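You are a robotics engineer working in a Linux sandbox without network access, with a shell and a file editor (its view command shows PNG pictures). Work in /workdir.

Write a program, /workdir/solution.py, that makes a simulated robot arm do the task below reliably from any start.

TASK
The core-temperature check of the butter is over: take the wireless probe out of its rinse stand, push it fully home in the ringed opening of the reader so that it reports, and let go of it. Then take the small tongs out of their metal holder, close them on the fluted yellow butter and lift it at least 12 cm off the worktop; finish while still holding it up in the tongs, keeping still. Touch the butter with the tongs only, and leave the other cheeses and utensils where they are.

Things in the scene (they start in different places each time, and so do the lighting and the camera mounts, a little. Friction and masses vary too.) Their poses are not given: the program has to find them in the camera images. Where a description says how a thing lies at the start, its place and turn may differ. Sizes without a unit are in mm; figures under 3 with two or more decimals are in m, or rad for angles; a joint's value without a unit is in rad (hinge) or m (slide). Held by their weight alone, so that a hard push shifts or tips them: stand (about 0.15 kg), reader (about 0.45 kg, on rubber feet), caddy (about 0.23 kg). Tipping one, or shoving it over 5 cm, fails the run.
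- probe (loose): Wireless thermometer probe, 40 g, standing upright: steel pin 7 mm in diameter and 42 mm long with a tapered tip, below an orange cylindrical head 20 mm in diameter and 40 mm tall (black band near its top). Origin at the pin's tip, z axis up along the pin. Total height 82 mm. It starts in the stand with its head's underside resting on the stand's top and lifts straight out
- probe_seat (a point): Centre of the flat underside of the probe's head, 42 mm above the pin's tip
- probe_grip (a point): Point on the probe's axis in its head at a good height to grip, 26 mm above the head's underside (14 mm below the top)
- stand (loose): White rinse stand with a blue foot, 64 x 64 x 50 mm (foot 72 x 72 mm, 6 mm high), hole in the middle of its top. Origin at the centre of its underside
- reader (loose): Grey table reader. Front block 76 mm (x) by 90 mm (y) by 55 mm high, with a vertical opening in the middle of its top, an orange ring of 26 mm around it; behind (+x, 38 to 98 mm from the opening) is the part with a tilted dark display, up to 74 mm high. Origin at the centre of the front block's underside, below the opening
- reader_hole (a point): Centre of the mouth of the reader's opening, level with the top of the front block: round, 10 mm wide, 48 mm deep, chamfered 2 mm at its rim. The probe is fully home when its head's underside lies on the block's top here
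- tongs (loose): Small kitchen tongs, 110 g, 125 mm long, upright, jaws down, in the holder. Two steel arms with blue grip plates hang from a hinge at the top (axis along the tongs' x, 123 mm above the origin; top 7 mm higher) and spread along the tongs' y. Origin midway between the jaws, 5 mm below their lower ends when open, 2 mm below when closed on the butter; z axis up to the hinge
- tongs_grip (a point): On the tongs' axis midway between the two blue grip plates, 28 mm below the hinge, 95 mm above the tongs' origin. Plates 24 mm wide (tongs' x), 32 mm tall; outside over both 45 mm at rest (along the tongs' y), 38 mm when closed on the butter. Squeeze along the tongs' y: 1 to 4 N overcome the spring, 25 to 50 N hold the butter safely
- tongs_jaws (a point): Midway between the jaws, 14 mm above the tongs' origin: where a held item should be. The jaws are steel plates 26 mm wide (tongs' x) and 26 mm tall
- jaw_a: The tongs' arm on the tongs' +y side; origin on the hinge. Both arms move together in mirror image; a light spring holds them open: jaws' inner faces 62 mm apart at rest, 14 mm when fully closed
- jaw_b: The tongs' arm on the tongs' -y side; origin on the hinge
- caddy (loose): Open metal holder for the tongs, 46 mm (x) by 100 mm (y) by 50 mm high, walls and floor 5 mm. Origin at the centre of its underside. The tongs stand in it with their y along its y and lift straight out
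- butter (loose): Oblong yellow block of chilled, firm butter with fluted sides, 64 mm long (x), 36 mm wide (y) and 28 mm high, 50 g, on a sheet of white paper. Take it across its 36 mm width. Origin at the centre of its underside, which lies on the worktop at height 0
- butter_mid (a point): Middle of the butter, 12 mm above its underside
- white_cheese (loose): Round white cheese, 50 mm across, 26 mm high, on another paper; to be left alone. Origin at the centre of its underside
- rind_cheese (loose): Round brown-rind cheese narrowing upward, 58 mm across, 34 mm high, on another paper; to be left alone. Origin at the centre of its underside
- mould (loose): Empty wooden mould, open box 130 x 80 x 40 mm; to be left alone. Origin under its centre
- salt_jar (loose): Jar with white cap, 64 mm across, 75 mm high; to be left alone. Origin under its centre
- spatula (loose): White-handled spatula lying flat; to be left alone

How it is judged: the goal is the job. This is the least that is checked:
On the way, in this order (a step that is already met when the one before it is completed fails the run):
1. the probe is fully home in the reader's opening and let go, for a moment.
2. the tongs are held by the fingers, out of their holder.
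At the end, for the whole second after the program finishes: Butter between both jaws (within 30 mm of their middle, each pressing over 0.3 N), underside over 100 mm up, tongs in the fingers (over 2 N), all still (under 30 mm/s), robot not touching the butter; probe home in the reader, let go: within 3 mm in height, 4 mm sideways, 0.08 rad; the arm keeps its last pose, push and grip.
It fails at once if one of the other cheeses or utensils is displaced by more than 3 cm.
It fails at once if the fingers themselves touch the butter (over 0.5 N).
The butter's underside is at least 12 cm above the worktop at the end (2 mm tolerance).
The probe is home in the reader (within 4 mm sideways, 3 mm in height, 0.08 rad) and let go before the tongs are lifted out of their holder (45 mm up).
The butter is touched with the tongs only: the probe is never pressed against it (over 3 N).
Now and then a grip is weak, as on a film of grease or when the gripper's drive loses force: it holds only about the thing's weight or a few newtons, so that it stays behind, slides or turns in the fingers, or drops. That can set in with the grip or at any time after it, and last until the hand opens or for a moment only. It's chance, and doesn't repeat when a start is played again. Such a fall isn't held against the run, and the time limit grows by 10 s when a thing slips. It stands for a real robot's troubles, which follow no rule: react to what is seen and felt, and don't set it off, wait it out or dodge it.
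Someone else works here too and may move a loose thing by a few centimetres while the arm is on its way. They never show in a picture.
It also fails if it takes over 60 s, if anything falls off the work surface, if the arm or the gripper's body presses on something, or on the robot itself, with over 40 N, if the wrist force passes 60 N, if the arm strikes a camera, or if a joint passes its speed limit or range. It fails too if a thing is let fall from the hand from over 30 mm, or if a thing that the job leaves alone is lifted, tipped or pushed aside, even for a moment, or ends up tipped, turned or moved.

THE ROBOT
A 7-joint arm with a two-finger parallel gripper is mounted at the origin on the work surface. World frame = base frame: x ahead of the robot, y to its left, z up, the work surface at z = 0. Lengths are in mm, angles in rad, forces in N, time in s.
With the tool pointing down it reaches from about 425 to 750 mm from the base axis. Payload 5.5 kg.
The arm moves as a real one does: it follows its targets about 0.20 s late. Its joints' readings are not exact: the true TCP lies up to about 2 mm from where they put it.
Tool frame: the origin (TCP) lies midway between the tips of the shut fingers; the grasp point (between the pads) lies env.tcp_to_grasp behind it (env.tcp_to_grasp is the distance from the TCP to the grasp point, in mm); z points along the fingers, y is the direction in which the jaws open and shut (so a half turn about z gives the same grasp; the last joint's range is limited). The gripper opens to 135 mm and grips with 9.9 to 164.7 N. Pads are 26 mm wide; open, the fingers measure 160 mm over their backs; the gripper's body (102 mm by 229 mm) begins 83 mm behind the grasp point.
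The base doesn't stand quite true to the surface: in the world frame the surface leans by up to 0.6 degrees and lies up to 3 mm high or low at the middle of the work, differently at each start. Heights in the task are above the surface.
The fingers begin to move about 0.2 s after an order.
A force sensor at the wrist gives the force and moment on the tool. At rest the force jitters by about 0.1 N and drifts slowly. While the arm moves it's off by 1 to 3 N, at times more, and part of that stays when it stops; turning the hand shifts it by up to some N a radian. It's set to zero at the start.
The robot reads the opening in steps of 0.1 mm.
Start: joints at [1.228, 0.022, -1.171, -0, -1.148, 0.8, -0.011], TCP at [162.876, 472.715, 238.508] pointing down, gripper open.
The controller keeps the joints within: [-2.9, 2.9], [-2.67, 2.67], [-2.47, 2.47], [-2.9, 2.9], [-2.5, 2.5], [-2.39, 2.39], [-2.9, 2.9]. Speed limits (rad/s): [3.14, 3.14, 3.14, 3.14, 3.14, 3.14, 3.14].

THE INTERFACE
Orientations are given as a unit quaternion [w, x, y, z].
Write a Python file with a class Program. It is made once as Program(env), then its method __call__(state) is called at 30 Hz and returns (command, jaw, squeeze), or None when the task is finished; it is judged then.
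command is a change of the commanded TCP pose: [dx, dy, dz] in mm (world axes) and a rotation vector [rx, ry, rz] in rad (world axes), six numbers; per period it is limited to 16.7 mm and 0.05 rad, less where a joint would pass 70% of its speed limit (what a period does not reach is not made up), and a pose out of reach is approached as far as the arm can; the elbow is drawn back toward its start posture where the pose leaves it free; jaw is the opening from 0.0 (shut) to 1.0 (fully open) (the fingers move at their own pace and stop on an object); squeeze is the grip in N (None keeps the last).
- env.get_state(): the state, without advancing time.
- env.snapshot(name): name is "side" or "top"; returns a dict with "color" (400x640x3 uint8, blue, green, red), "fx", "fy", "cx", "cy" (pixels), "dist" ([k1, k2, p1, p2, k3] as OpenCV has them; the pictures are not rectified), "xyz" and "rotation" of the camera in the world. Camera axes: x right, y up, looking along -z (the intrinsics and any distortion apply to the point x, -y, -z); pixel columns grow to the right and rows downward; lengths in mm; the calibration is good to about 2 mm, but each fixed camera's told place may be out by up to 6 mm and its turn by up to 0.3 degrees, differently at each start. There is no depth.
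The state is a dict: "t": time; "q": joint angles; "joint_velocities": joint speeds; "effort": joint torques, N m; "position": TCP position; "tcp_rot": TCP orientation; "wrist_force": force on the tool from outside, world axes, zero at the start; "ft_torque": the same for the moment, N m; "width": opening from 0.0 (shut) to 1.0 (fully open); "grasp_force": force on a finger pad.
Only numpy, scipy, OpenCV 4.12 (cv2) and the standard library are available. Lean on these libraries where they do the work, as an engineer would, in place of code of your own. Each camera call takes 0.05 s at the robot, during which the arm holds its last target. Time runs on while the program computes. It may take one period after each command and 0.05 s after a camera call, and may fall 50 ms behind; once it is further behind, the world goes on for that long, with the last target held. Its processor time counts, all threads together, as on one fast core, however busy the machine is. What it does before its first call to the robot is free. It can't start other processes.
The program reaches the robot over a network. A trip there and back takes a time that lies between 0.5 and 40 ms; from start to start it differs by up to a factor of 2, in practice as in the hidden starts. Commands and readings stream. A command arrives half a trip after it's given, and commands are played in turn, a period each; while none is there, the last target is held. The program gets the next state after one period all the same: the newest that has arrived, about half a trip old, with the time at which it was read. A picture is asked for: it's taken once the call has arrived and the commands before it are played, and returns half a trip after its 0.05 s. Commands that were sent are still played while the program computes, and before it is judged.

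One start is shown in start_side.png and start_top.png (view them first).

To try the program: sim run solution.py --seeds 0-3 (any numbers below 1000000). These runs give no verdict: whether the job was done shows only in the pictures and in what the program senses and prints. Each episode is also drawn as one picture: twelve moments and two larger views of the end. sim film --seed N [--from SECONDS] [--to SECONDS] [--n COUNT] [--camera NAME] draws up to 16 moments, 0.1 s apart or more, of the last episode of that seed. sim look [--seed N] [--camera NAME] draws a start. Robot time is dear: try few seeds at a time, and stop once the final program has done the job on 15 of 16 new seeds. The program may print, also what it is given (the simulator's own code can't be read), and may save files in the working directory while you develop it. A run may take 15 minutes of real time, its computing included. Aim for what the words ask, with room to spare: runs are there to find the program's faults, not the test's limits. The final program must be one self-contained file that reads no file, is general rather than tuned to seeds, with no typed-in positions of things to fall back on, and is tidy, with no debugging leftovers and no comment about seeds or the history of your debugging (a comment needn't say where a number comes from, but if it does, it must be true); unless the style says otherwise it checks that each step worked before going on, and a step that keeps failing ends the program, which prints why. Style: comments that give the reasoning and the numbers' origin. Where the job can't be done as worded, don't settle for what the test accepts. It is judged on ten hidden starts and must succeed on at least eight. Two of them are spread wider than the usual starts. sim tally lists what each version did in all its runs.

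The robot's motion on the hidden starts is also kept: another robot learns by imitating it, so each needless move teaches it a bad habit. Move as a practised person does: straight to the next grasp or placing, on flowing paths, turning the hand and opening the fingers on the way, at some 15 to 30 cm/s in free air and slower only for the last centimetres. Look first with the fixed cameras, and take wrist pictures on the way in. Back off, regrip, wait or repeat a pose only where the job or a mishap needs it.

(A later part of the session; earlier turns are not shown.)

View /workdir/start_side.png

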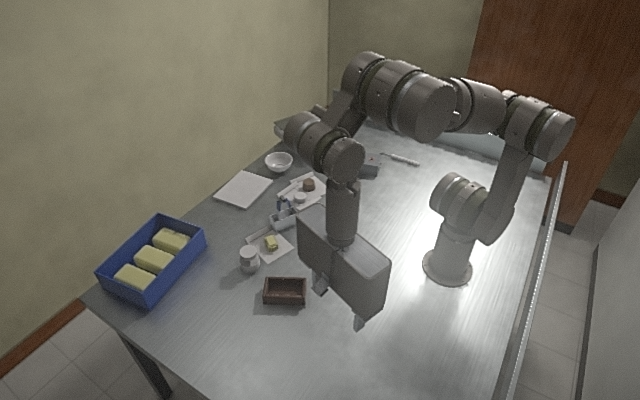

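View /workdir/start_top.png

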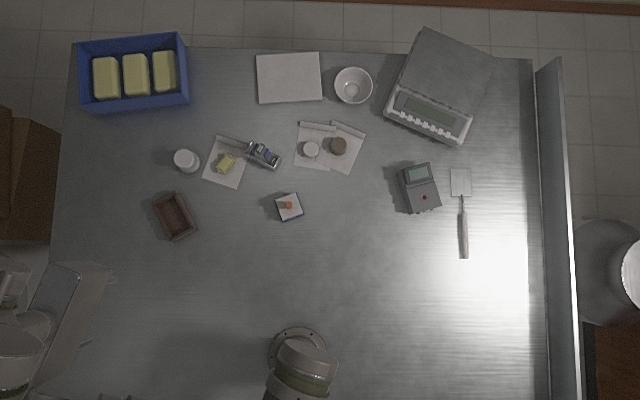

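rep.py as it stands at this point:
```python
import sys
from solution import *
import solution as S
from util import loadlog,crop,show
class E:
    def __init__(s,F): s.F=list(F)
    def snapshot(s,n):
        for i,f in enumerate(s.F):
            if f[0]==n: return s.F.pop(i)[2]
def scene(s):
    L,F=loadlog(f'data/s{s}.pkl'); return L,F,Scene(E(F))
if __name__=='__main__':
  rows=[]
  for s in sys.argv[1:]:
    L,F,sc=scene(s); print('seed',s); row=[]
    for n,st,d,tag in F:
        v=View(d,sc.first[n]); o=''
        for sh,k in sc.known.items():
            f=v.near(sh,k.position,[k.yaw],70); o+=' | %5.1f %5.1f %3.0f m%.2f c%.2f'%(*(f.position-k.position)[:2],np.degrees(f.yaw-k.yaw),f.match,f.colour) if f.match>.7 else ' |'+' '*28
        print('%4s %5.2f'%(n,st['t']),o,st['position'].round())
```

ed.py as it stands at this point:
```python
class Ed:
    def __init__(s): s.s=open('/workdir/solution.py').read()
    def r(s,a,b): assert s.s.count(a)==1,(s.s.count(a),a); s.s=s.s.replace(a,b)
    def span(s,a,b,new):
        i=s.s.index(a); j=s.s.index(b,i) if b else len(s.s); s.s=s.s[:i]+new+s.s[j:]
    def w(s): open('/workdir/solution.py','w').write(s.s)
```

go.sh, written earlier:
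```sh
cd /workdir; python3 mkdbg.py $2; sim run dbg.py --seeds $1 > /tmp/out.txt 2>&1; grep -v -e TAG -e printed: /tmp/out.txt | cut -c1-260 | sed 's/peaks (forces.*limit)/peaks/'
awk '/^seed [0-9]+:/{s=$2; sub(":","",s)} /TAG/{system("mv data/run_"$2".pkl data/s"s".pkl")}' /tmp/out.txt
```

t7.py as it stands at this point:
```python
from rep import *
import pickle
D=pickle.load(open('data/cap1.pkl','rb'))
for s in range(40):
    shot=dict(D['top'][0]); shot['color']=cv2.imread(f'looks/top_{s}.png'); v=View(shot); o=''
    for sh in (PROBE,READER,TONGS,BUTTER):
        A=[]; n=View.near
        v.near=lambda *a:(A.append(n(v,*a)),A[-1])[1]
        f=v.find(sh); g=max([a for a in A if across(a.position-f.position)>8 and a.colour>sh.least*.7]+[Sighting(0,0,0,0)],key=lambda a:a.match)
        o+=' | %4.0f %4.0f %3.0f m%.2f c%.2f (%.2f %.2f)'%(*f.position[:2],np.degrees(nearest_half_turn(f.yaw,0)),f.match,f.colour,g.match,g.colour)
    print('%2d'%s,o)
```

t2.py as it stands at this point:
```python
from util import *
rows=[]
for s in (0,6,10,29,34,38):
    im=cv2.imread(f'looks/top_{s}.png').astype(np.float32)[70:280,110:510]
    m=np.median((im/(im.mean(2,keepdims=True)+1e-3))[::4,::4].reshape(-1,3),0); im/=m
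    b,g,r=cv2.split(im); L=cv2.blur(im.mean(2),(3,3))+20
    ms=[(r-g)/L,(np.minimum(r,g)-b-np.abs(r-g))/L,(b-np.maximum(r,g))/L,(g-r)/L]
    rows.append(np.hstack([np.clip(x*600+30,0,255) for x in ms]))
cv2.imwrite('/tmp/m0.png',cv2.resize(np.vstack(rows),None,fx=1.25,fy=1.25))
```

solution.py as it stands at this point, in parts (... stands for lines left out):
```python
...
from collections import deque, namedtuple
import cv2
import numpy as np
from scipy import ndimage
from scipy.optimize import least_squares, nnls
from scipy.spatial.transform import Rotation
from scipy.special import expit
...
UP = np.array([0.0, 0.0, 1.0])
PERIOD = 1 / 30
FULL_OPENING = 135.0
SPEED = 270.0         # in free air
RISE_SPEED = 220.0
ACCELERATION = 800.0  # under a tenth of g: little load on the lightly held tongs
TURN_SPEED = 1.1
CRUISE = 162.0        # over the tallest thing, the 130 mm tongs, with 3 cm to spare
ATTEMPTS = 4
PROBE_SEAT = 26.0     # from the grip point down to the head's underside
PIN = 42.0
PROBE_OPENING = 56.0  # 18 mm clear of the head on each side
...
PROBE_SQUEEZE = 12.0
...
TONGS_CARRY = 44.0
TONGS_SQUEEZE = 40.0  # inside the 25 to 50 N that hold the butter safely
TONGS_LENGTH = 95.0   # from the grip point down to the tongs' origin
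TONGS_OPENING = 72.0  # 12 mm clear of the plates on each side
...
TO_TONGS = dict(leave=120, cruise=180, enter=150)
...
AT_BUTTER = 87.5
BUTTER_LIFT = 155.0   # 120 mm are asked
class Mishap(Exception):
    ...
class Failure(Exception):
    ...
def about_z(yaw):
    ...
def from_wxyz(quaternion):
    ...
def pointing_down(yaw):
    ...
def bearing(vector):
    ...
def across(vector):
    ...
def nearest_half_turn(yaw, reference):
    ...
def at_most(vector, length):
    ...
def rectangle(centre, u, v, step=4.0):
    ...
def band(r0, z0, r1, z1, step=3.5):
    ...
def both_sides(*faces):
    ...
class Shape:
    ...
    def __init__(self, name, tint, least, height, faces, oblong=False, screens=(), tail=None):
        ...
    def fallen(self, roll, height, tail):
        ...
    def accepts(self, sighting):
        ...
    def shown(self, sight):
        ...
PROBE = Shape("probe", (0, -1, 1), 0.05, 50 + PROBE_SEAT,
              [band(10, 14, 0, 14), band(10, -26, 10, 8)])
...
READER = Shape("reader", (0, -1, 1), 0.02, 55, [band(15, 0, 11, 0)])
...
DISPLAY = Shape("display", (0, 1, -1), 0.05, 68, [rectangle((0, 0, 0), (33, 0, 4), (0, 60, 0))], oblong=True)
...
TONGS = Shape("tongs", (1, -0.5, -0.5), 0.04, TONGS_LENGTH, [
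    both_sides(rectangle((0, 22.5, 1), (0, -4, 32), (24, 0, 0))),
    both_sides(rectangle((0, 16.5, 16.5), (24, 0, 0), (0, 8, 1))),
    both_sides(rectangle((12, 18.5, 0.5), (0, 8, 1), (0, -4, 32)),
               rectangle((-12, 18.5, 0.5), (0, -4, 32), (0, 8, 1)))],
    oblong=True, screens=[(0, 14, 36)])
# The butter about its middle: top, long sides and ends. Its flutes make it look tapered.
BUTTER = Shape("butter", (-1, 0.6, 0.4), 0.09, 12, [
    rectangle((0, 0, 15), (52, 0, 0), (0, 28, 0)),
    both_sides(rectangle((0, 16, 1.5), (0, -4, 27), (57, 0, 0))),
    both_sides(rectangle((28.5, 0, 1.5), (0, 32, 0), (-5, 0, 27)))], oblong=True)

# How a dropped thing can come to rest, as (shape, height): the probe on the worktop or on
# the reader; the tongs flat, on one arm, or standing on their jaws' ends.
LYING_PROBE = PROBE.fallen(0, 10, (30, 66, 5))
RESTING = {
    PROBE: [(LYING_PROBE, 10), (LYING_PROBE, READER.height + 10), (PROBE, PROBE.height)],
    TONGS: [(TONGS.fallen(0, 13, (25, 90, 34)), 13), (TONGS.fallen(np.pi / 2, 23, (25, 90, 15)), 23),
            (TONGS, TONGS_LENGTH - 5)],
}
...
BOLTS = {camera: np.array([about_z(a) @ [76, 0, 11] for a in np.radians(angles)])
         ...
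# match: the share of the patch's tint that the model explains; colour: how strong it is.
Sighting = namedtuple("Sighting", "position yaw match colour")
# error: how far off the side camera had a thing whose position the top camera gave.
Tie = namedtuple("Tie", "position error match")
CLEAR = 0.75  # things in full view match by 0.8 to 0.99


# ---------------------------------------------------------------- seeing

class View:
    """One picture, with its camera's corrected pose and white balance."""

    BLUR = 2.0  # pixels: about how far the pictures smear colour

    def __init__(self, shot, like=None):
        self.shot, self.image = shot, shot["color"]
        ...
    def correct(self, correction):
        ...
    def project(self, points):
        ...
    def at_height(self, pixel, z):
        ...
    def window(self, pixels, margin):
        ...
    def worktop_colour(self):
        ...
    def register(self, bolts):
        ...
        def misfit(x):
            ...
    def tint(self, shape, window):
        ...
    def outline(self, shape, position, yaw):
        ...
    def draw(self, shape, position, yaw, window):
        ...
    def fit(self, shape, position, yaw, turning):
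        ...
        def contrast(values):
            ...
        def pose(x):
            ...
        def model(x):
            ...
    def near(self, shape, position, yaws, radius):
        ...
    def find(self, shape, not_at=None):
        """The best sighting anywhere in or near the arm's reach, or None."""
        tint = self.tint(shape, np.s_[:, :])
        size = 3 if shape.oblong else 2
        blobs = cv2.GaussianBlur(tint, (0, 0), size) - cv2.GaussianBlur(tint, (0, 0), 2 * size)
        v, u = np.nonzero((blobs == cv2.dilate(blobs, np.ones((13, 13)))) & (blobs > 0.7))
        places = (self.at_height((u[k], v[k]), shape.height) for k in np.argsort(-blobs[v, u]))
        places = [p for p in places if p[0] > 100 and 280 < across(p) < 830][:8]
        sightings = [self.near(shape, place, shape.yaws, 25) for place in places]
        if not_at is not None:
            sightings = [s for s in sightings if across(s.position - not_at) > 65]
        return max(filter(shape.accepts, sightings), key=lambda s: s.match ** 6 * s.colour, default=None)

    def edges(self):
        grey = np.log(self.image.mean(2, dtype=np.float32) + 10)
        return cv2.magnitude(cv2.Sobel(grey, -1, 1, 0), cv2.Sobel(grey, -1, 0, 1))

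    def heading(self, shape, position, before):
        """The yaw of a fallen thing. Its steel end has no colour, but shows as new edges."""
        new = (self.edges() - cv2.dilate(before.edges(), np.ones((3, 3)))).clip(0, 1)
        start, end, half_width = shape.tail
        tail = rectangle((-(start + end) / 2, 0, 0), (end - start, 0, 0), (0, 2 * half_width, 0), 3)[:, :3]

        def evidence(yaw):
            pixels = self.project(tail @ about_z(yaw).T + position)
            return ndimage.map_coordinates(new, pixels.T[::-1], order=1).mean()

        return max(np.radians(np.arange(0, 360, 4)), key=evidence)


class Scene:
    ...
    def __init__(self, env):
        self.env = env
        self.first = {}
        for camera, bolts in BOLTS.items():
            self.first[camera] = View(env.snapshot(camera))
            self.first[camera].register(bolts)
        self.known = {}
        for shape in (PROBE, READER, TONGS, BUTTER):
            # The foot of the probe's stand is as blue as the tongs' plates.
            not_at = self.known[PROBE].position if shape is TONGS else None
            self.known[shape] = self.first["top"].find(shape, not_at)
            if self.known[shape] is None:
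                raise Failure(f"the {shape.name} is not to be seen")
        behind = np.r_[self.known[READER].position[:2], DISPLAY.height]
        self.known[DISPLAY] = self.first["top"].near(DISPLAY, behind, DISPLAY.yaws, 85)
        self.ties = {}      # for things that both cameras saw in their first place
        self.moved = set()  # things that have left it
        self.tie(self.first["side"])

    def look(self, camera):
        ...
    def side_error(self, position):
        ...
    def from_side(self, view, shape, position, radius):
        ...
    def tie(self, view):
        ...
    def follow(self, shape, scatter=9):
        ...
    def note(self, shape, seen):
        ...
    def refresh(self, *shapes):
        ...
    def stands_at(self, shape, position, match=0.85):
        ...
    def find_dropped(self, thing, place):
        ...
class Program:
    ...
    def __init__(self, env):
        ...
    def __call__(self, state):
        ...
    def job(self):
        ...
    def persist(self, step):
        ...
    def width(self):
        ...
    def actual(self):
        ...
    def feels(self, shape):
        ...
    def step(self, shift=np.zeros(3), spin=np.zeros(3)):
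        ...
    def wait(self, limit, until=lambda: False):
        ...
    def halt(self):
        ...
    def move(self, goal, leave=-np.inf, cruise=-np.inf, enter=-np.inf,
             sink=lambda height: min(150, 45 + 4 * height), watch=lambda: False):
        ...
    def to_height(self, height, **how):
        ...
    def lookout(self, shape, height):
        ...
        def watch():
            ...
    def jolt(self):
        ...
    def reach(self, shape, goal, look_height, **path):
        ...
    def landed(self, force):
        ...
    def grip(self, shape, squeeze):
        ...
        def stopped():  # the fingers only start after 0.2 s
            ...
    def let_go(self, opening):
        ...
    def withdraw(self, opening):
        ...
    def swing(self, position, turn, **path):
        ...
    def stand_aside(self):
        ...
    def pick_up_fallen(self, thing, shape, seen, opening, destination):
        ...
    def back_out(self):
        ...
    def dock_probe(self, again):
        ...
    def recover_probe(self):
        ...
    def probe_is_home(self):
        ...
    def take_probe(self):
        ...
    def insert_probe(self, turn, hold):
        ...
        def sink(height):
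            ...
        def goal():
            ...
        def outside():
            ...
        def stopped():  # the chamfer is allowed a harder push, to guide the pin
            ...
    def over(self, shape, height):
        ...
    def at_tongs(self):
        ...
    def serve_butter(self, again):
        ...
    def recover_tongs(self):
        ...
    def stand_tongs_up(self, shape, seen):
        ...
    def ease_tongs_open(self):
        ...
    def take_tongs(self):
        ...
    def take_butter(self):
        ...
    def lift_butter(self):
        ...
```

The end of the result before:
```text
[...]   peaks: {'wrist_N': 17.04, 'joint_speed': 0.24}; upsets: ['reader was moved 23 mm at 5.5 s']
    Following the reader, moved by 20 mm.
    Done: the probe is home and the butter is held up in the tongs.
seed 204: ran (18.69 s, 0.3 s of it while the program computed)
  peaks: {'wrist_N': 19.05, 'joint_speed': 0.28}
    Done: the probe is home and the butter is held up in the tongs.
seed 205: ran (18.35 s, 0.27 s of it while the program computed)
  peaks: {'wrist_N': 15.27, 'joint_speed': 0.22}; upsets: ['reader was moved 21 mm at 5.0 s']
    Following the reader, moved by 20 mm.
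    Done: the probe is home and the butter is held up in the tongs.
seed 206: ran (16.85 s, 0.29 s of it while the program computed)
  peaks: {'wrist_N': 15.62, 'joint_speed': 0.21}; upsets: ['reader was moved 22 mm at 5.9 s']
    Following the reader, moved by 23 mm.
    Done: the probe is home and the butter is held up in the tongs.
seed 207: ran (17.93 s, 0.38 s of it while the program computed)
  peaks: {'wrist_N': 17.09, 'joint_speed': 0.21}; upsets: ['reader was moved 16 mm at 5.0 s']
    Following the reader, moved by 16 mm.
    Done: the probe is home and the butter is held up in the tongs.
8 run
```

```bash
cd /workdir; export OMP_NUM_THREADS=1; bash go.sh 202; python3 - <<'E'
from rep import *
L,F=loadlog('data/s202.pkl'); v=View(F[0][2]); v.register(BOLTS['top']); n=View.near; print(v.white)
v.near=lambda *a:(print(n(v,*a)),n(v,*a))[1]
v.find(READER)
t=v.tint(READER,np.s_[:,:])
cv2.imwrite('/tmp/m0.png',cv2.resize(np.vstack([v.image[80:280,110:520],cv2.cvtColor(np.uint8((t*8+60).clip(0,255)),cv2.COLOR_GRAY2BGR)[80:280,110:520]]),None,fx=4,fy=4,interpolation=cv2.INTER_CUBIC))
E
```

View /tmp/m0.png

```text
seed 202: ran (1.41 s)
  peaks: {'wrist_N': 0.05, 'joint_speed': 0.0}
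    Giving up: the reader is not to be seen.
1 run
[0.99642857 0.98746082 1.01644737]
Sighting(position=array([ 497.9210497, -114.4836814,   55.       ]), yaw=0.0, match=np.float64(0.43139846489934697), colour=np.float64(0.12466177884417942))
Sighting(position=array([426.82241642, 448.88968582,  55.        ]), yaw=0.0, match=np.float64(0.41182771824232633), colour=np.float64(0.06011346922750054))
Sighting(position=array([447.37679844, 415.96274699,  55.        ]), yaw=0.0, match=np.float64(0.5069983925210573), colour=np.float64(0.07705351178112864))
Sighting(position=array([359.41197224, 385.19510389,  55.        ]), yaw=0.0, match=np.float64(0.4545932334606171), colour=np.float64(0.07036739477590613))
Sighting(position=array([384.42077469, 367.40756228,  55.        ]), yaw=0.0, match=np.float64(0.505209394674613), colour=np.float64(0.06886567216050571))
Sighting(position=array([237.31464665, 656.82179945,  55.        ]), yaw=0.0, match=np.float64(0.30857399288879295), colour=np.float64(0.028340907688081684))
Sighting(position=array([424.96046954, 446.18982682,  55.        ]), yaw=0.0, match=np.float64(0.10987806686821855), colour=np.float64(0.027188688862254357))
Sighting(position=array([348.09598002, 740.28884458,  55.        ]), yaw=0.0, match=np.float64(0.5089652437903844), colour=np.float64(0.06666560042722601))
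```

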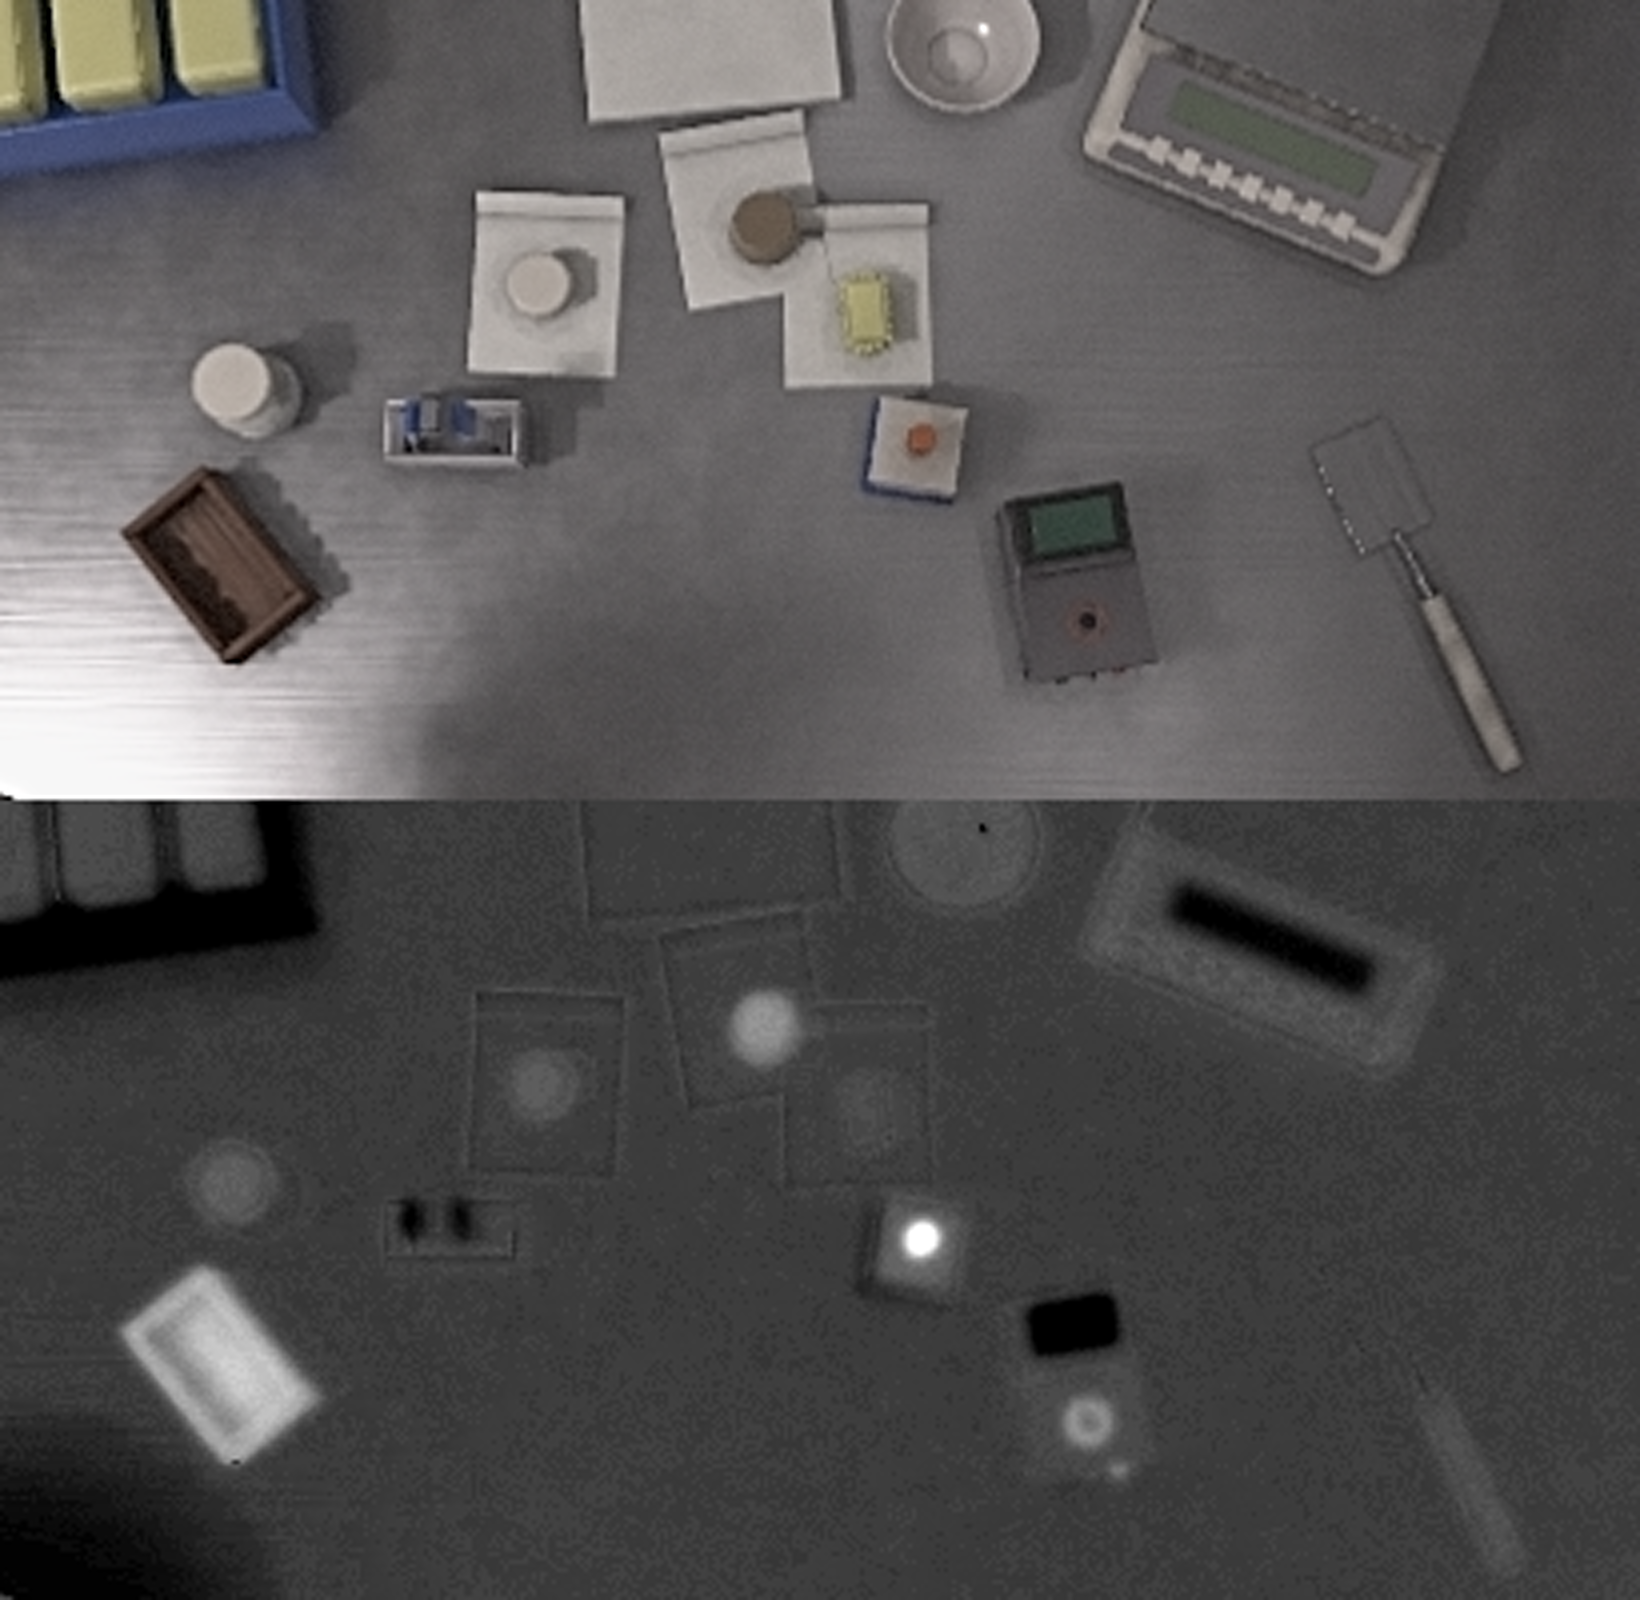

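```bash
cd /workdir; export OMP_NUM_THREADS=1; python3 - <<'E'
from ed import Ed
e=Ed()
e.span("        self.known = {}\n","        self.ties = {}  ",'''        top, self.known = self.first["top"], {}

        def need(shape, seen):
            if seen is None or not shape.accepts(seen):
                raise Failure(f"the {shape.name} cannot be seen")
            self.known[shape] = seen
            return seen

        probe = need(PROBE, top.find(PROBE))
        need(TONGS, top.find(TONGS, not_at=probe.position))  # the stand's foot is blue as well
        need(BUTTER, top.find(BUTTER))
        # The faint ring is one of many reddish spots, so the display leads to it.
        display = need(DISPLAY, top.find(DISPLAY))
        sides = (np.r_[display.position[:2], READER.height] + about_z(display.yaw) @ [x, 0, 0] for x in (-71, 71))
        need(READER, max((top.near(READER, side, [0.0], 15) for side in sides), key=merit))
''')
e.r("key=lambda s: s.match ** 6 * s.colour,","key=merit,")
e.r('''

# ---------------------------------------------------------------- seeing''','''

def merit(sighting):
    """Ranks sightings: the likeness counts most, then the strength of the colour."""
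    return sighting.match ** 6 * sighting.colour


# ---------------------------------------------------------------- seeing''')
e.r("< 830][:8]","< 830][:12]")
e.w()
E
for s in $(seq 1000 1119); do p=$(sim look --seed $s --camera top | awk '{print $2}'); mv $p looks/top_$s.png; done
cat > t10.py <<'E'
from rep import *
import pickle
D=pickle.load(open('data/cap1.pkl','rb')); O=[]; T=[]
n=View.near; f0=View.find; RK={}
def find(v,sh,not_at=None):
    A=[]; v.near=lambda *a:(A.append(n(v,*a)),A[-1])[1]; r=f0(v,sh,not_at); del v.near
    if r: RK.setdefault(sh.name,[]).append((min(i for i,a in enumerate(A) if across(a.position-r.position)<4),max([merit(a) for a in A if across(a.position-r.position)>10 and sh.accepts(a) and (not_at is None or across(a.position-not_at)>65)]+[0])/merit(r),r.match,r.colour,across(r.position)))
    return r
View.find=find; View.register=lambda *a:None
for s in [*range(40),*range(1000,1120),202]:
    shot=dict(D['top'][0]); shot['color']=cv2.imread(f'looks/top_{s}.png') if s!=202 else loadlog('data/s202.pkl')[1][0][2]['color']
    try: sc=Scene(E([('top',0,shot),('side',0,D['side'][0])]))
    except Failure as x: print(s,x); continue
    k=sc.known; O.append([k[READER].match,k[READER].colour,across(k[READER].position-k[DISPLAY].position)]); v=sc.first['top']
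    for sh in (TONGS,):
        g=np.arange(60,-60,-1.); X,Y=np.meshgrid(g[20:-20],g,indexing='ij'); P=np.stack([X,Y,X*0],-1).reshape(-1,3)@about_z(k[sh].yaw).T+np.r_[k[sh].position[:2],50]
        T.append(cv2.remap(v.image,np.float32(v.project(P)).reshape(80,120,2),None,cv2.INTER_CUBIC))
np.set_printoptions(precision=2,suppress=True)
print('ring',np.min(O,0),np.max(O,0),len(O))
for k,r in RK.items(): print(k,np.min(r,0),np.max(r,0))
cv2.imwrite('/tmp/m0.png',np.vstack([np.hstack(T[i:i+16]) for i in range(0,len(T)-15,16)]))
E
python3 t10.py
```

View /tmp/m0.png

```text
ring [ 0.93  0.05 70.05] [ 0.99  0.11 73.79] 161
probe [  0.     0.     0.99   0.18 415.66] [  0.     0.2    1.     0.29 641.32]
tongs [  0.     0.     0.87   0.07 429.86] [  1.     0.69   1.     0.42 684.76]
butter [  0.     0.     0.98   0.13 541.32] [  1.     0.42   1.     0.24 742.25]
display [  0.     0.     0.95   0.06 467.17] [  1.     0.15   1.     0.22 692.89]
```

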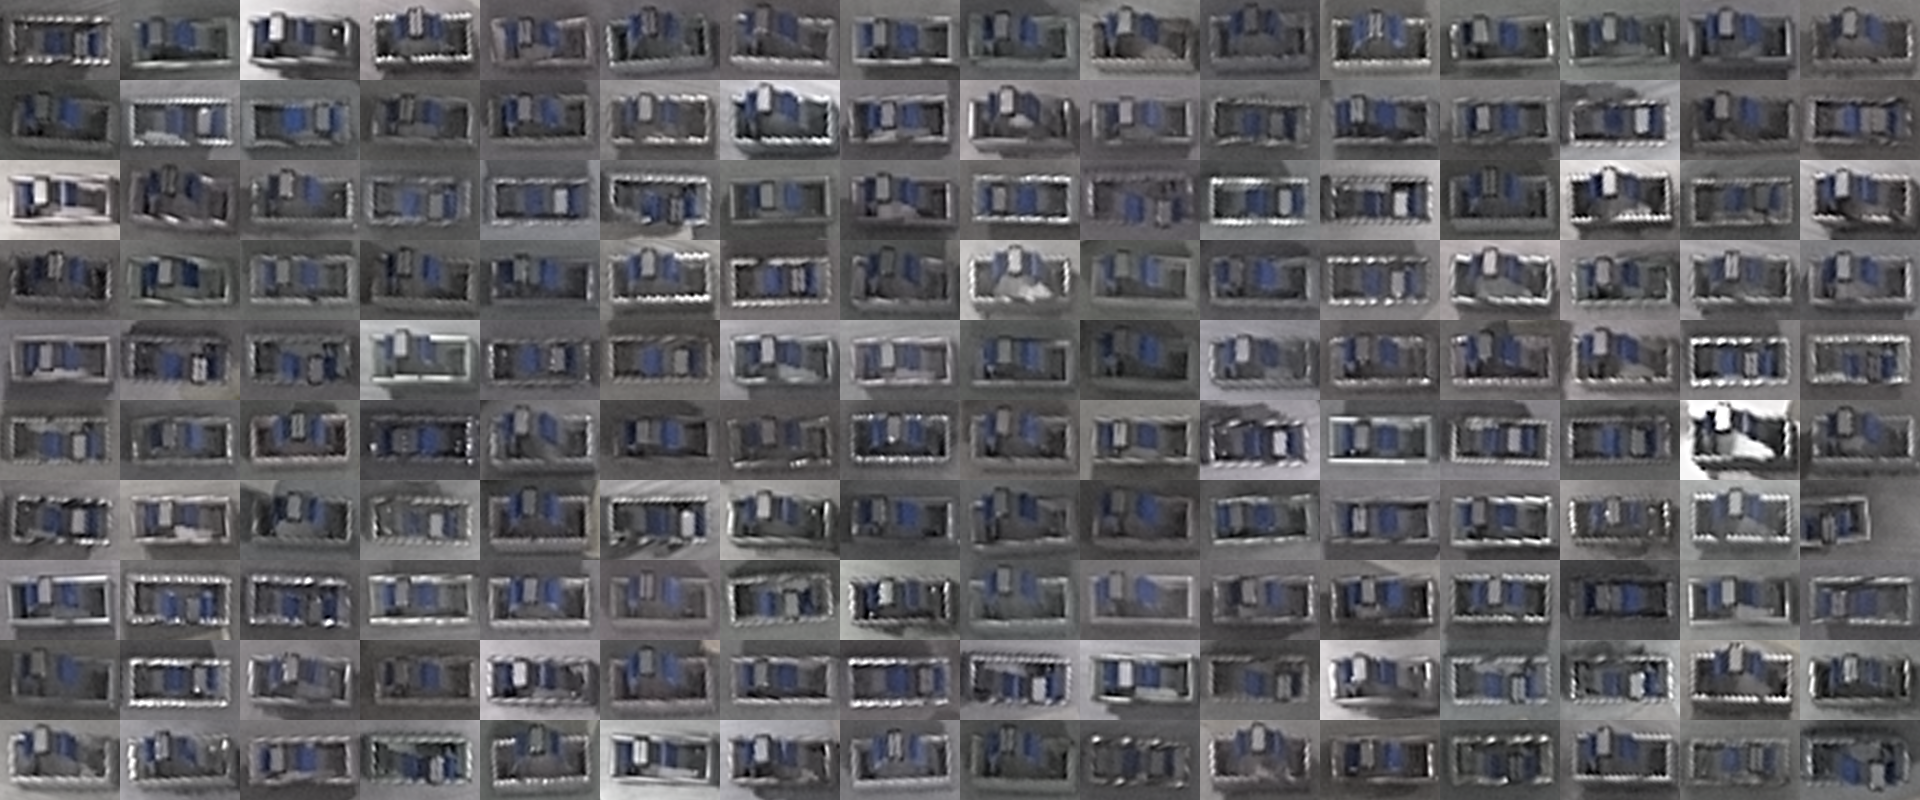

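```bash
cd /workdir; export OMP_NUM_THREADS=1; python3 - <<'E'
from ed import Ed
e=Ed()
e.r("0.05, 68,","0.03, 68,"); e.r("0.09, 12, [","0.07, 12, [")
e.r('''        need(TONGS, top.find(TONGS, not_at=probe.position))  # the stand's foot is blue as well
''','''        tongs = need(TONGS, top.find(TONGS, not_at=probe.position))  # the stand's foot is blue as well
        self.known[TONGS] = top.centre_in_holder(tongs)
''')
e.r('''    def heading(self''','''    def centre_in_holder(self, tongs):
        """Check a sighting of the tongs against the rim of their holder (46 by 100, 50 high).

        Where the light leaves one plate almost colourless, the fit can mistake one plate
        for the other, and so be 4 cm out along the holder.
        """
        edges, turn = self.edges(), about_z(tongs.yaw)
        rim = both_sides(rectangle((20.5, 0, 0), (7, 0, 0), (0, 100, 0), 2),
                         rectangle((0, 47.5, 0), (46, 0, 0), (0, 7, 0), 2))[:, :3]

        def evidence(shift):
            pixels = self.project((rim + shift) @ turn.T + [*tongs.position[:2], 50])
            return ndimage.map_coordinates(edges, pixels.T[::-1], order=1).mean()

        shift = max(((x, y, 0) for x in range(-9, 10, 3) for y in range(-45, 46, 3)), key=evidence)
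        if abs(shift[1]) < 20:
            return tongs
        centred = tongs._replace(position=tongs.position + turn @ shift)
        again = self.fit(TONGS, centred.position, centred.yaw, turning=True)
        return again if across(again.position - centred.position) < 8 else centred

    def heading(self''')
e.w()
E
sed -i 's/^View.find=find;/c0=View.centre_in_holder\ndef cc(v,t):\n    r=c0(v,t)\n    if r is not t: print("recentred",s,t,r)\n    return r\nView.centre_in_holder=cc; View.find=find;/' t10.py; python3 t10.py; awk 'length>115' solution.py
```

View /tmp/m0.png

```text
recentred 1071 Sighting(position=array([446.43116726, 160.42451505,  95.        ]), yaw=np.float64(3.1694505293984667), match=np.float64(0.9790396323456139), colour=np.float64(0.19362989362515584)) Sighting(position=array([445.7771239 , 119.12005297,  95.        ]), yaw=np.float64(3.1790404307421594), match=np.float64(0.8818333035437227), colour=np.float64(0.16255660443459893))
ring [ 0.93  0.05 70.05] [ 0.99  0.11 73.79] 161
probe [  0.     0.     0.99   0.18 415.66] [  0.     0.2    1.     0.29 641.32]
tongs [  0.     0.     0.87   0.07 429.86] [  1.     0.69   1.     0.42 684.76]
butter [  0.     0.     0.98   0.13 541.32] [  1.     0.42   1.     0.24 742.25]
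display [  0.     0.     0.95   0.06 467.17] [  1.     0.22   1.     0.22 692.89]
```

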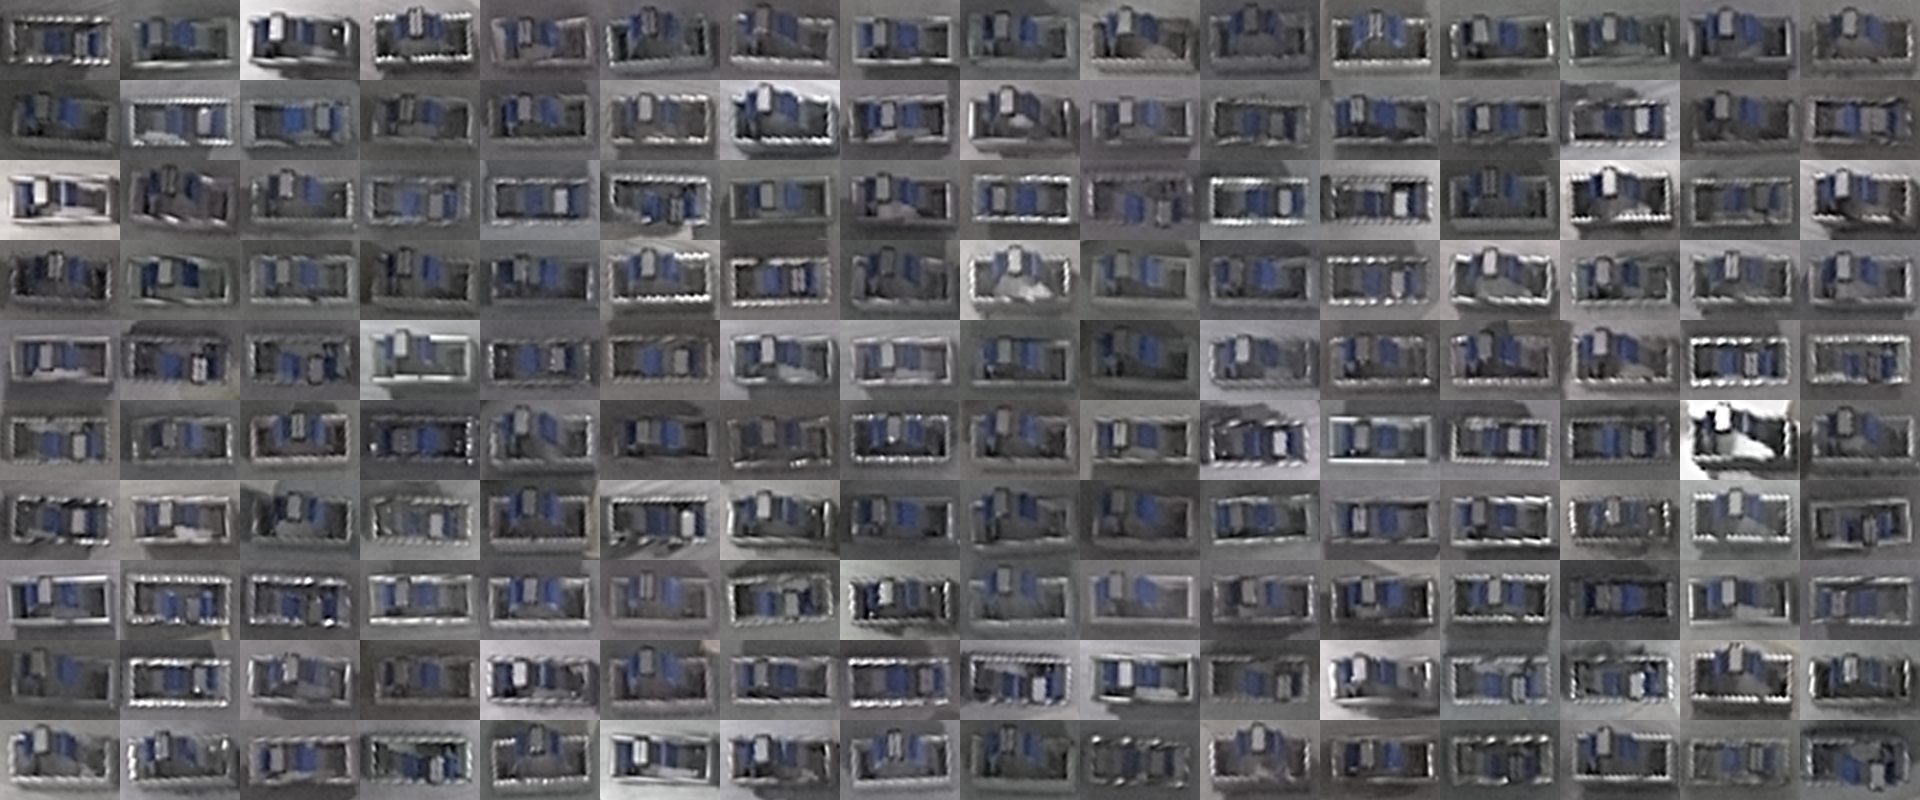

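```bash
cd /workdir; python3 - <<'E'
from ed import Ed
e=Ed()
e.r("Where the light leaves one plate almost colourless, the fit can mistake one plate","Where the light falls unevenly on the two plates, the fit can mistake one plate")
e.w()
E
md5sum solution.py; sim run solution.py --seeds 300-307 | cut -c1-220 | sed 's/peaks (forces.*limit)/peaks/' | grep -v -e printed -e drawn
```

```text
f254d5a4f4a36f5702251dcc94ad8e0e  solution.py
seed 300: ran (17.41 s, 0.48 s of it while the program computed)
  peaks: {'wrist_N': 18.8, 'joint_speed': 0.23}; upsets: ['reader was moved 15 mm at 3.7 s']
    Following the reader, moved by 11 mm.
    Done: the probe is home and the butter is held up in the tongs.
seed 301: ran (17.87 s, 0.49 s of it while the program computed)
  peaks: {'wrist_N': 15.27, 'joint_speed': 0.22}; upsets: ['reader was moved 23 mm at 3.8 s']
    Following the reader, moved by 23 mm.
    Done: the probe is home and the butter is held up in the tongs.
seed 302: ran (17.14 s, 0.52 s of it while the program computed)
  peaks: {'wrist_N': 19.47, 'joint_speed': 0.23}; upsets: ['reader was moved 35 mm at 3.5 s']
    Following the reader, moved by 35 mm.
    Done: the probe is home and the butter is held up in the tongs.
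seed 303: ran (18.09 s, 0.51 s of it while the program computed)
  peaks: {'wrist_N': 17.84, 'joint_speed': 0.24}
    Done: the probe is home and the butter is held up in the tongs.
seed 304: ran (16.1 s, 0.54 s of it while the program computed)
  peaks: {'wrist_N': 23.6, 'joint_speed': 0.21}
    Done: the probe is home and the butter is held up in the tongs.
seed 305: ran (21.41 s, 0.42 s of it while the program computed)
  peaks: {'wrist_N': 19.5, 'joint_speed': 0.27}; upsets: ['reader was moved 32 mm at 8.2 s']
    At 4.6 s: the probe slipped.
    Following the reader, moved by 31 mm.
    Done: the probe is home and the butter is held up in the tongs.
seed 306: ran (17.73 s, 0.52 s of it while the program computed)
  peaks: {'wrist_N': 17.72, 'joint_speed': 0.32}; upsets: ['reader was moved 31 mm at 5.4 s']
    Following the reader, moved by 31 mm.
    Done: the probe is home and the butter is held up in the tongs.
seed 307: ran (17.27 s, 0.52 s of it while the program computed)
  peaks: {'wrist_N': 18.38, 'joint_speed': 0.23}
    Done: the probe is home and the butter is held up in the tongs.
8 run
```

```bash
cd /workdir; sim run solution.py --seeds 308-315 | cut -c1-220 | sed 's/peaks (forces.*limit)/peaks/' | grep -v -e printed -e drawn; sim tally; python3 - <<'E'
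import cv2,glob,numpy as np
o=[]
for s in range(300,316):
    g=glob.glob(f'/workdir/pics/film_*_{s}.png')
    im=cv2.resize(cv2.imread(g[0])[790:1010,770:1020],None,fx=2,fy=2,interpolation=cv2.INTER_CUBIC) if g else np.zeros((440,500,3),np.uint8); cv2.putText(im,str(s),(5,20),0,.7,(0,255,255),2); o.append(im)
cv2.imwrite('/tmp/m0.png',np.vstack([np.hstack(o[i:i+4]) for i in range(0,16,4)]))
E
```

View /tmp/m0.png

```text
seed 308: ran (16.97 s, 0.56 s of it while the program computed)
  peaks: {'wrist_N': 21.28, 'joint_speed': 0.2}; upsets: ['reader was moved 21 mm at 3.0 s']
    Following the reader, moved by 25 mm.
    Done: the probe is home and the butter is held up in the tongs.
seed 309: ran (17.42 s, 0.49 s of it while the program computed)
  peaks: {'wrist_N': 16.32, 'joint_speed': 0.24}
    Done: the probe is home and the butter is held up in the tongs.
seed 310: ran (16.67 s, 0.39 s of it while the program computed)
  peaks: {'wrist_N': 20.13, 'joint_speed': 0.34}
    Done: the probe is home and the butter is held up in the tongs.
seed 311: ran (16.71 s, 0.36 s of it while the program computed)
  peaks: {'wrist_N': 19.48, 'joint_speed': 0.22}
    Done: the probe is home and the butter is held up in the tongs.
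seed 312: ran (18.22 s, 0.57 s of it while the program computed)
  peaks: {'wrist_N': 21.35, 'joint_speed': 0.22}; upsets: ['reader was moved 31 mm at 5.7 s']
    Following the reader, moved by 31 mm.
    Done: the probe is home and the butter is held up in the tongs.
seed 313: ran (23.13 s, 0.5 s of it while the program computed)
  peaks: {'wrist_N': 17.97, 'joint_speed': 0.23}; upsets: ['reader was moved 16 mm at 3.3 s']
    Following the reader, moved by 18 mm.
    At 7.2 s: the pin met the reader's top.
    Done: the probe is home and the butter is held up in the tongs.
seed 314: ran (16.77 s, 0.45 s of it while the program computed)
  peaks: {'wrist_N': 19.99, 'joint_speed': 0.32}; upsets: ['reader was moved 18 mm at 5.0 s']
    Following the reader, moved by 17 mm.
    Done: the probe is home and the butter is held up in the tongs.
seed 315: ran (18.1 s, 0.52 s of it while the program computed)
  peaks: {'wrist_N': 16.69, 'joint_speed': 0.19}
    Done: the probe is home and the butter is held up in the tongs.
8 run
versions 1-4: 12 runs
version 5, dbg.py: 8 runs, on seeds 7-14; peak wrist force 24 N, highest fall 0 mm, largest shift of a thing to be left alone 4 mm
version 6, dbg.py: 2 runs, on seeds 7; peak wrist force 24 N, highest fall 15 mm, largest shift of a thing to be left alone 1 mm
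version 7, dbg.py: 2 runs, on seeds 7; peak wrist force 25 N, highest fall 11 mm, largest shift of a thing to be left alone 1 mm
version 8, dbg.py: 1 runs, on seeds 7; peak wrist force 21 N, highest fall 3 mm, largest shift of a thing to be left alone 1 mm
version 9, dbg.py: 2 runs, on seeds 9-10; peak wrist force 24 N, highest fall 36 mm, largest shift of a thing to be left alone 1 mm
version 10, solution.py: 8 runs, on seeds 100-107; peak wrist force 23 N, highest fall 0 mm, largest shift of a thing to be left alone 2 mm
version 11, dbg.py: 1 runs, on seeds 102; peak wrist force 23 N, highest fall 0 mm, largest shift of a thing to be left alone 2 mm
version 12, dbg.py: 1 runs, on seeds 102; peak wrist force 15 N, highest fall 0 mm, largest shift of a thing to be left alone 2 mm
version 13, dbg.py: 1 runs, on seeds 103; peak wrist force 20 N, highest fall 0 mm, largest shift of a thing to be left alone 2 mm
version 14, solution.py: 8 runs, on seeds 200-207; peak wrist force 20 N, highest fall 0 mm, largest shift of a thing to be left alone 4 mm
version 15, dbg.py: 1 runs, on seeds 202; peak wrist force 0 N, highest fall 0 mm, largest shift of a thing to be left alone 0 mm
version 16, solution.py as it stands: 16 runs, on seeds 300-315; peak wrist force 24 N, highest fall 0 mm, largest shift of a thing to be left alone 3 mm
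```

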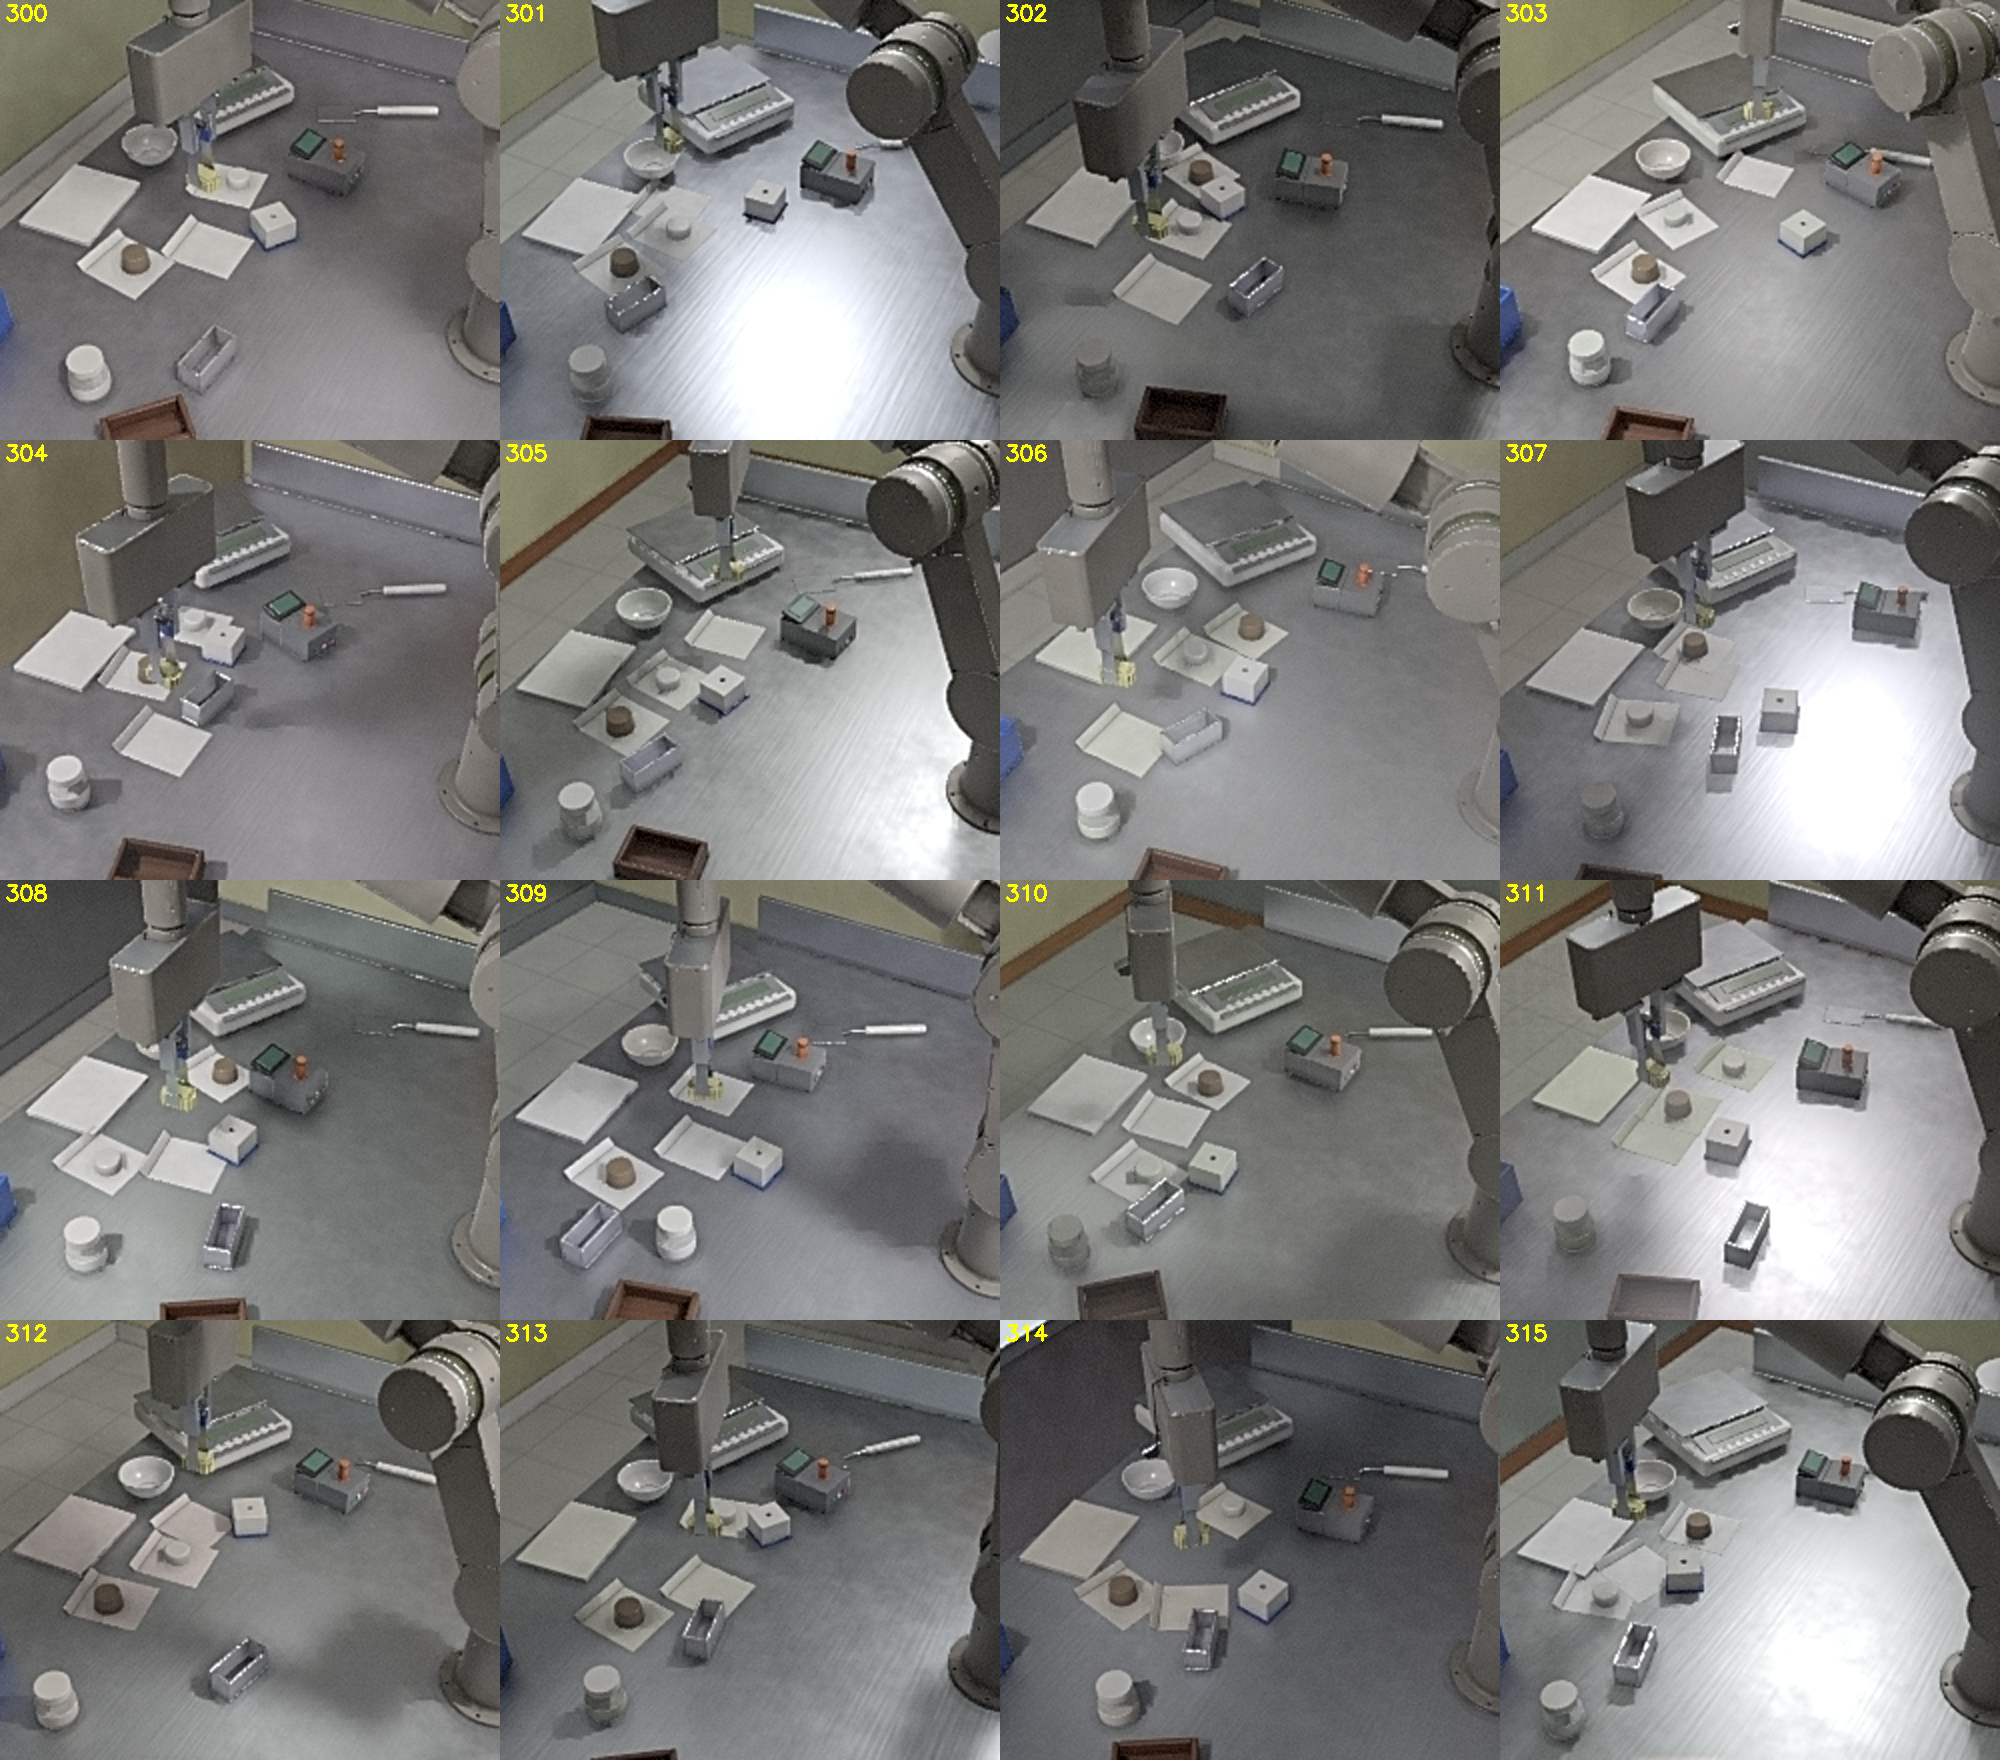

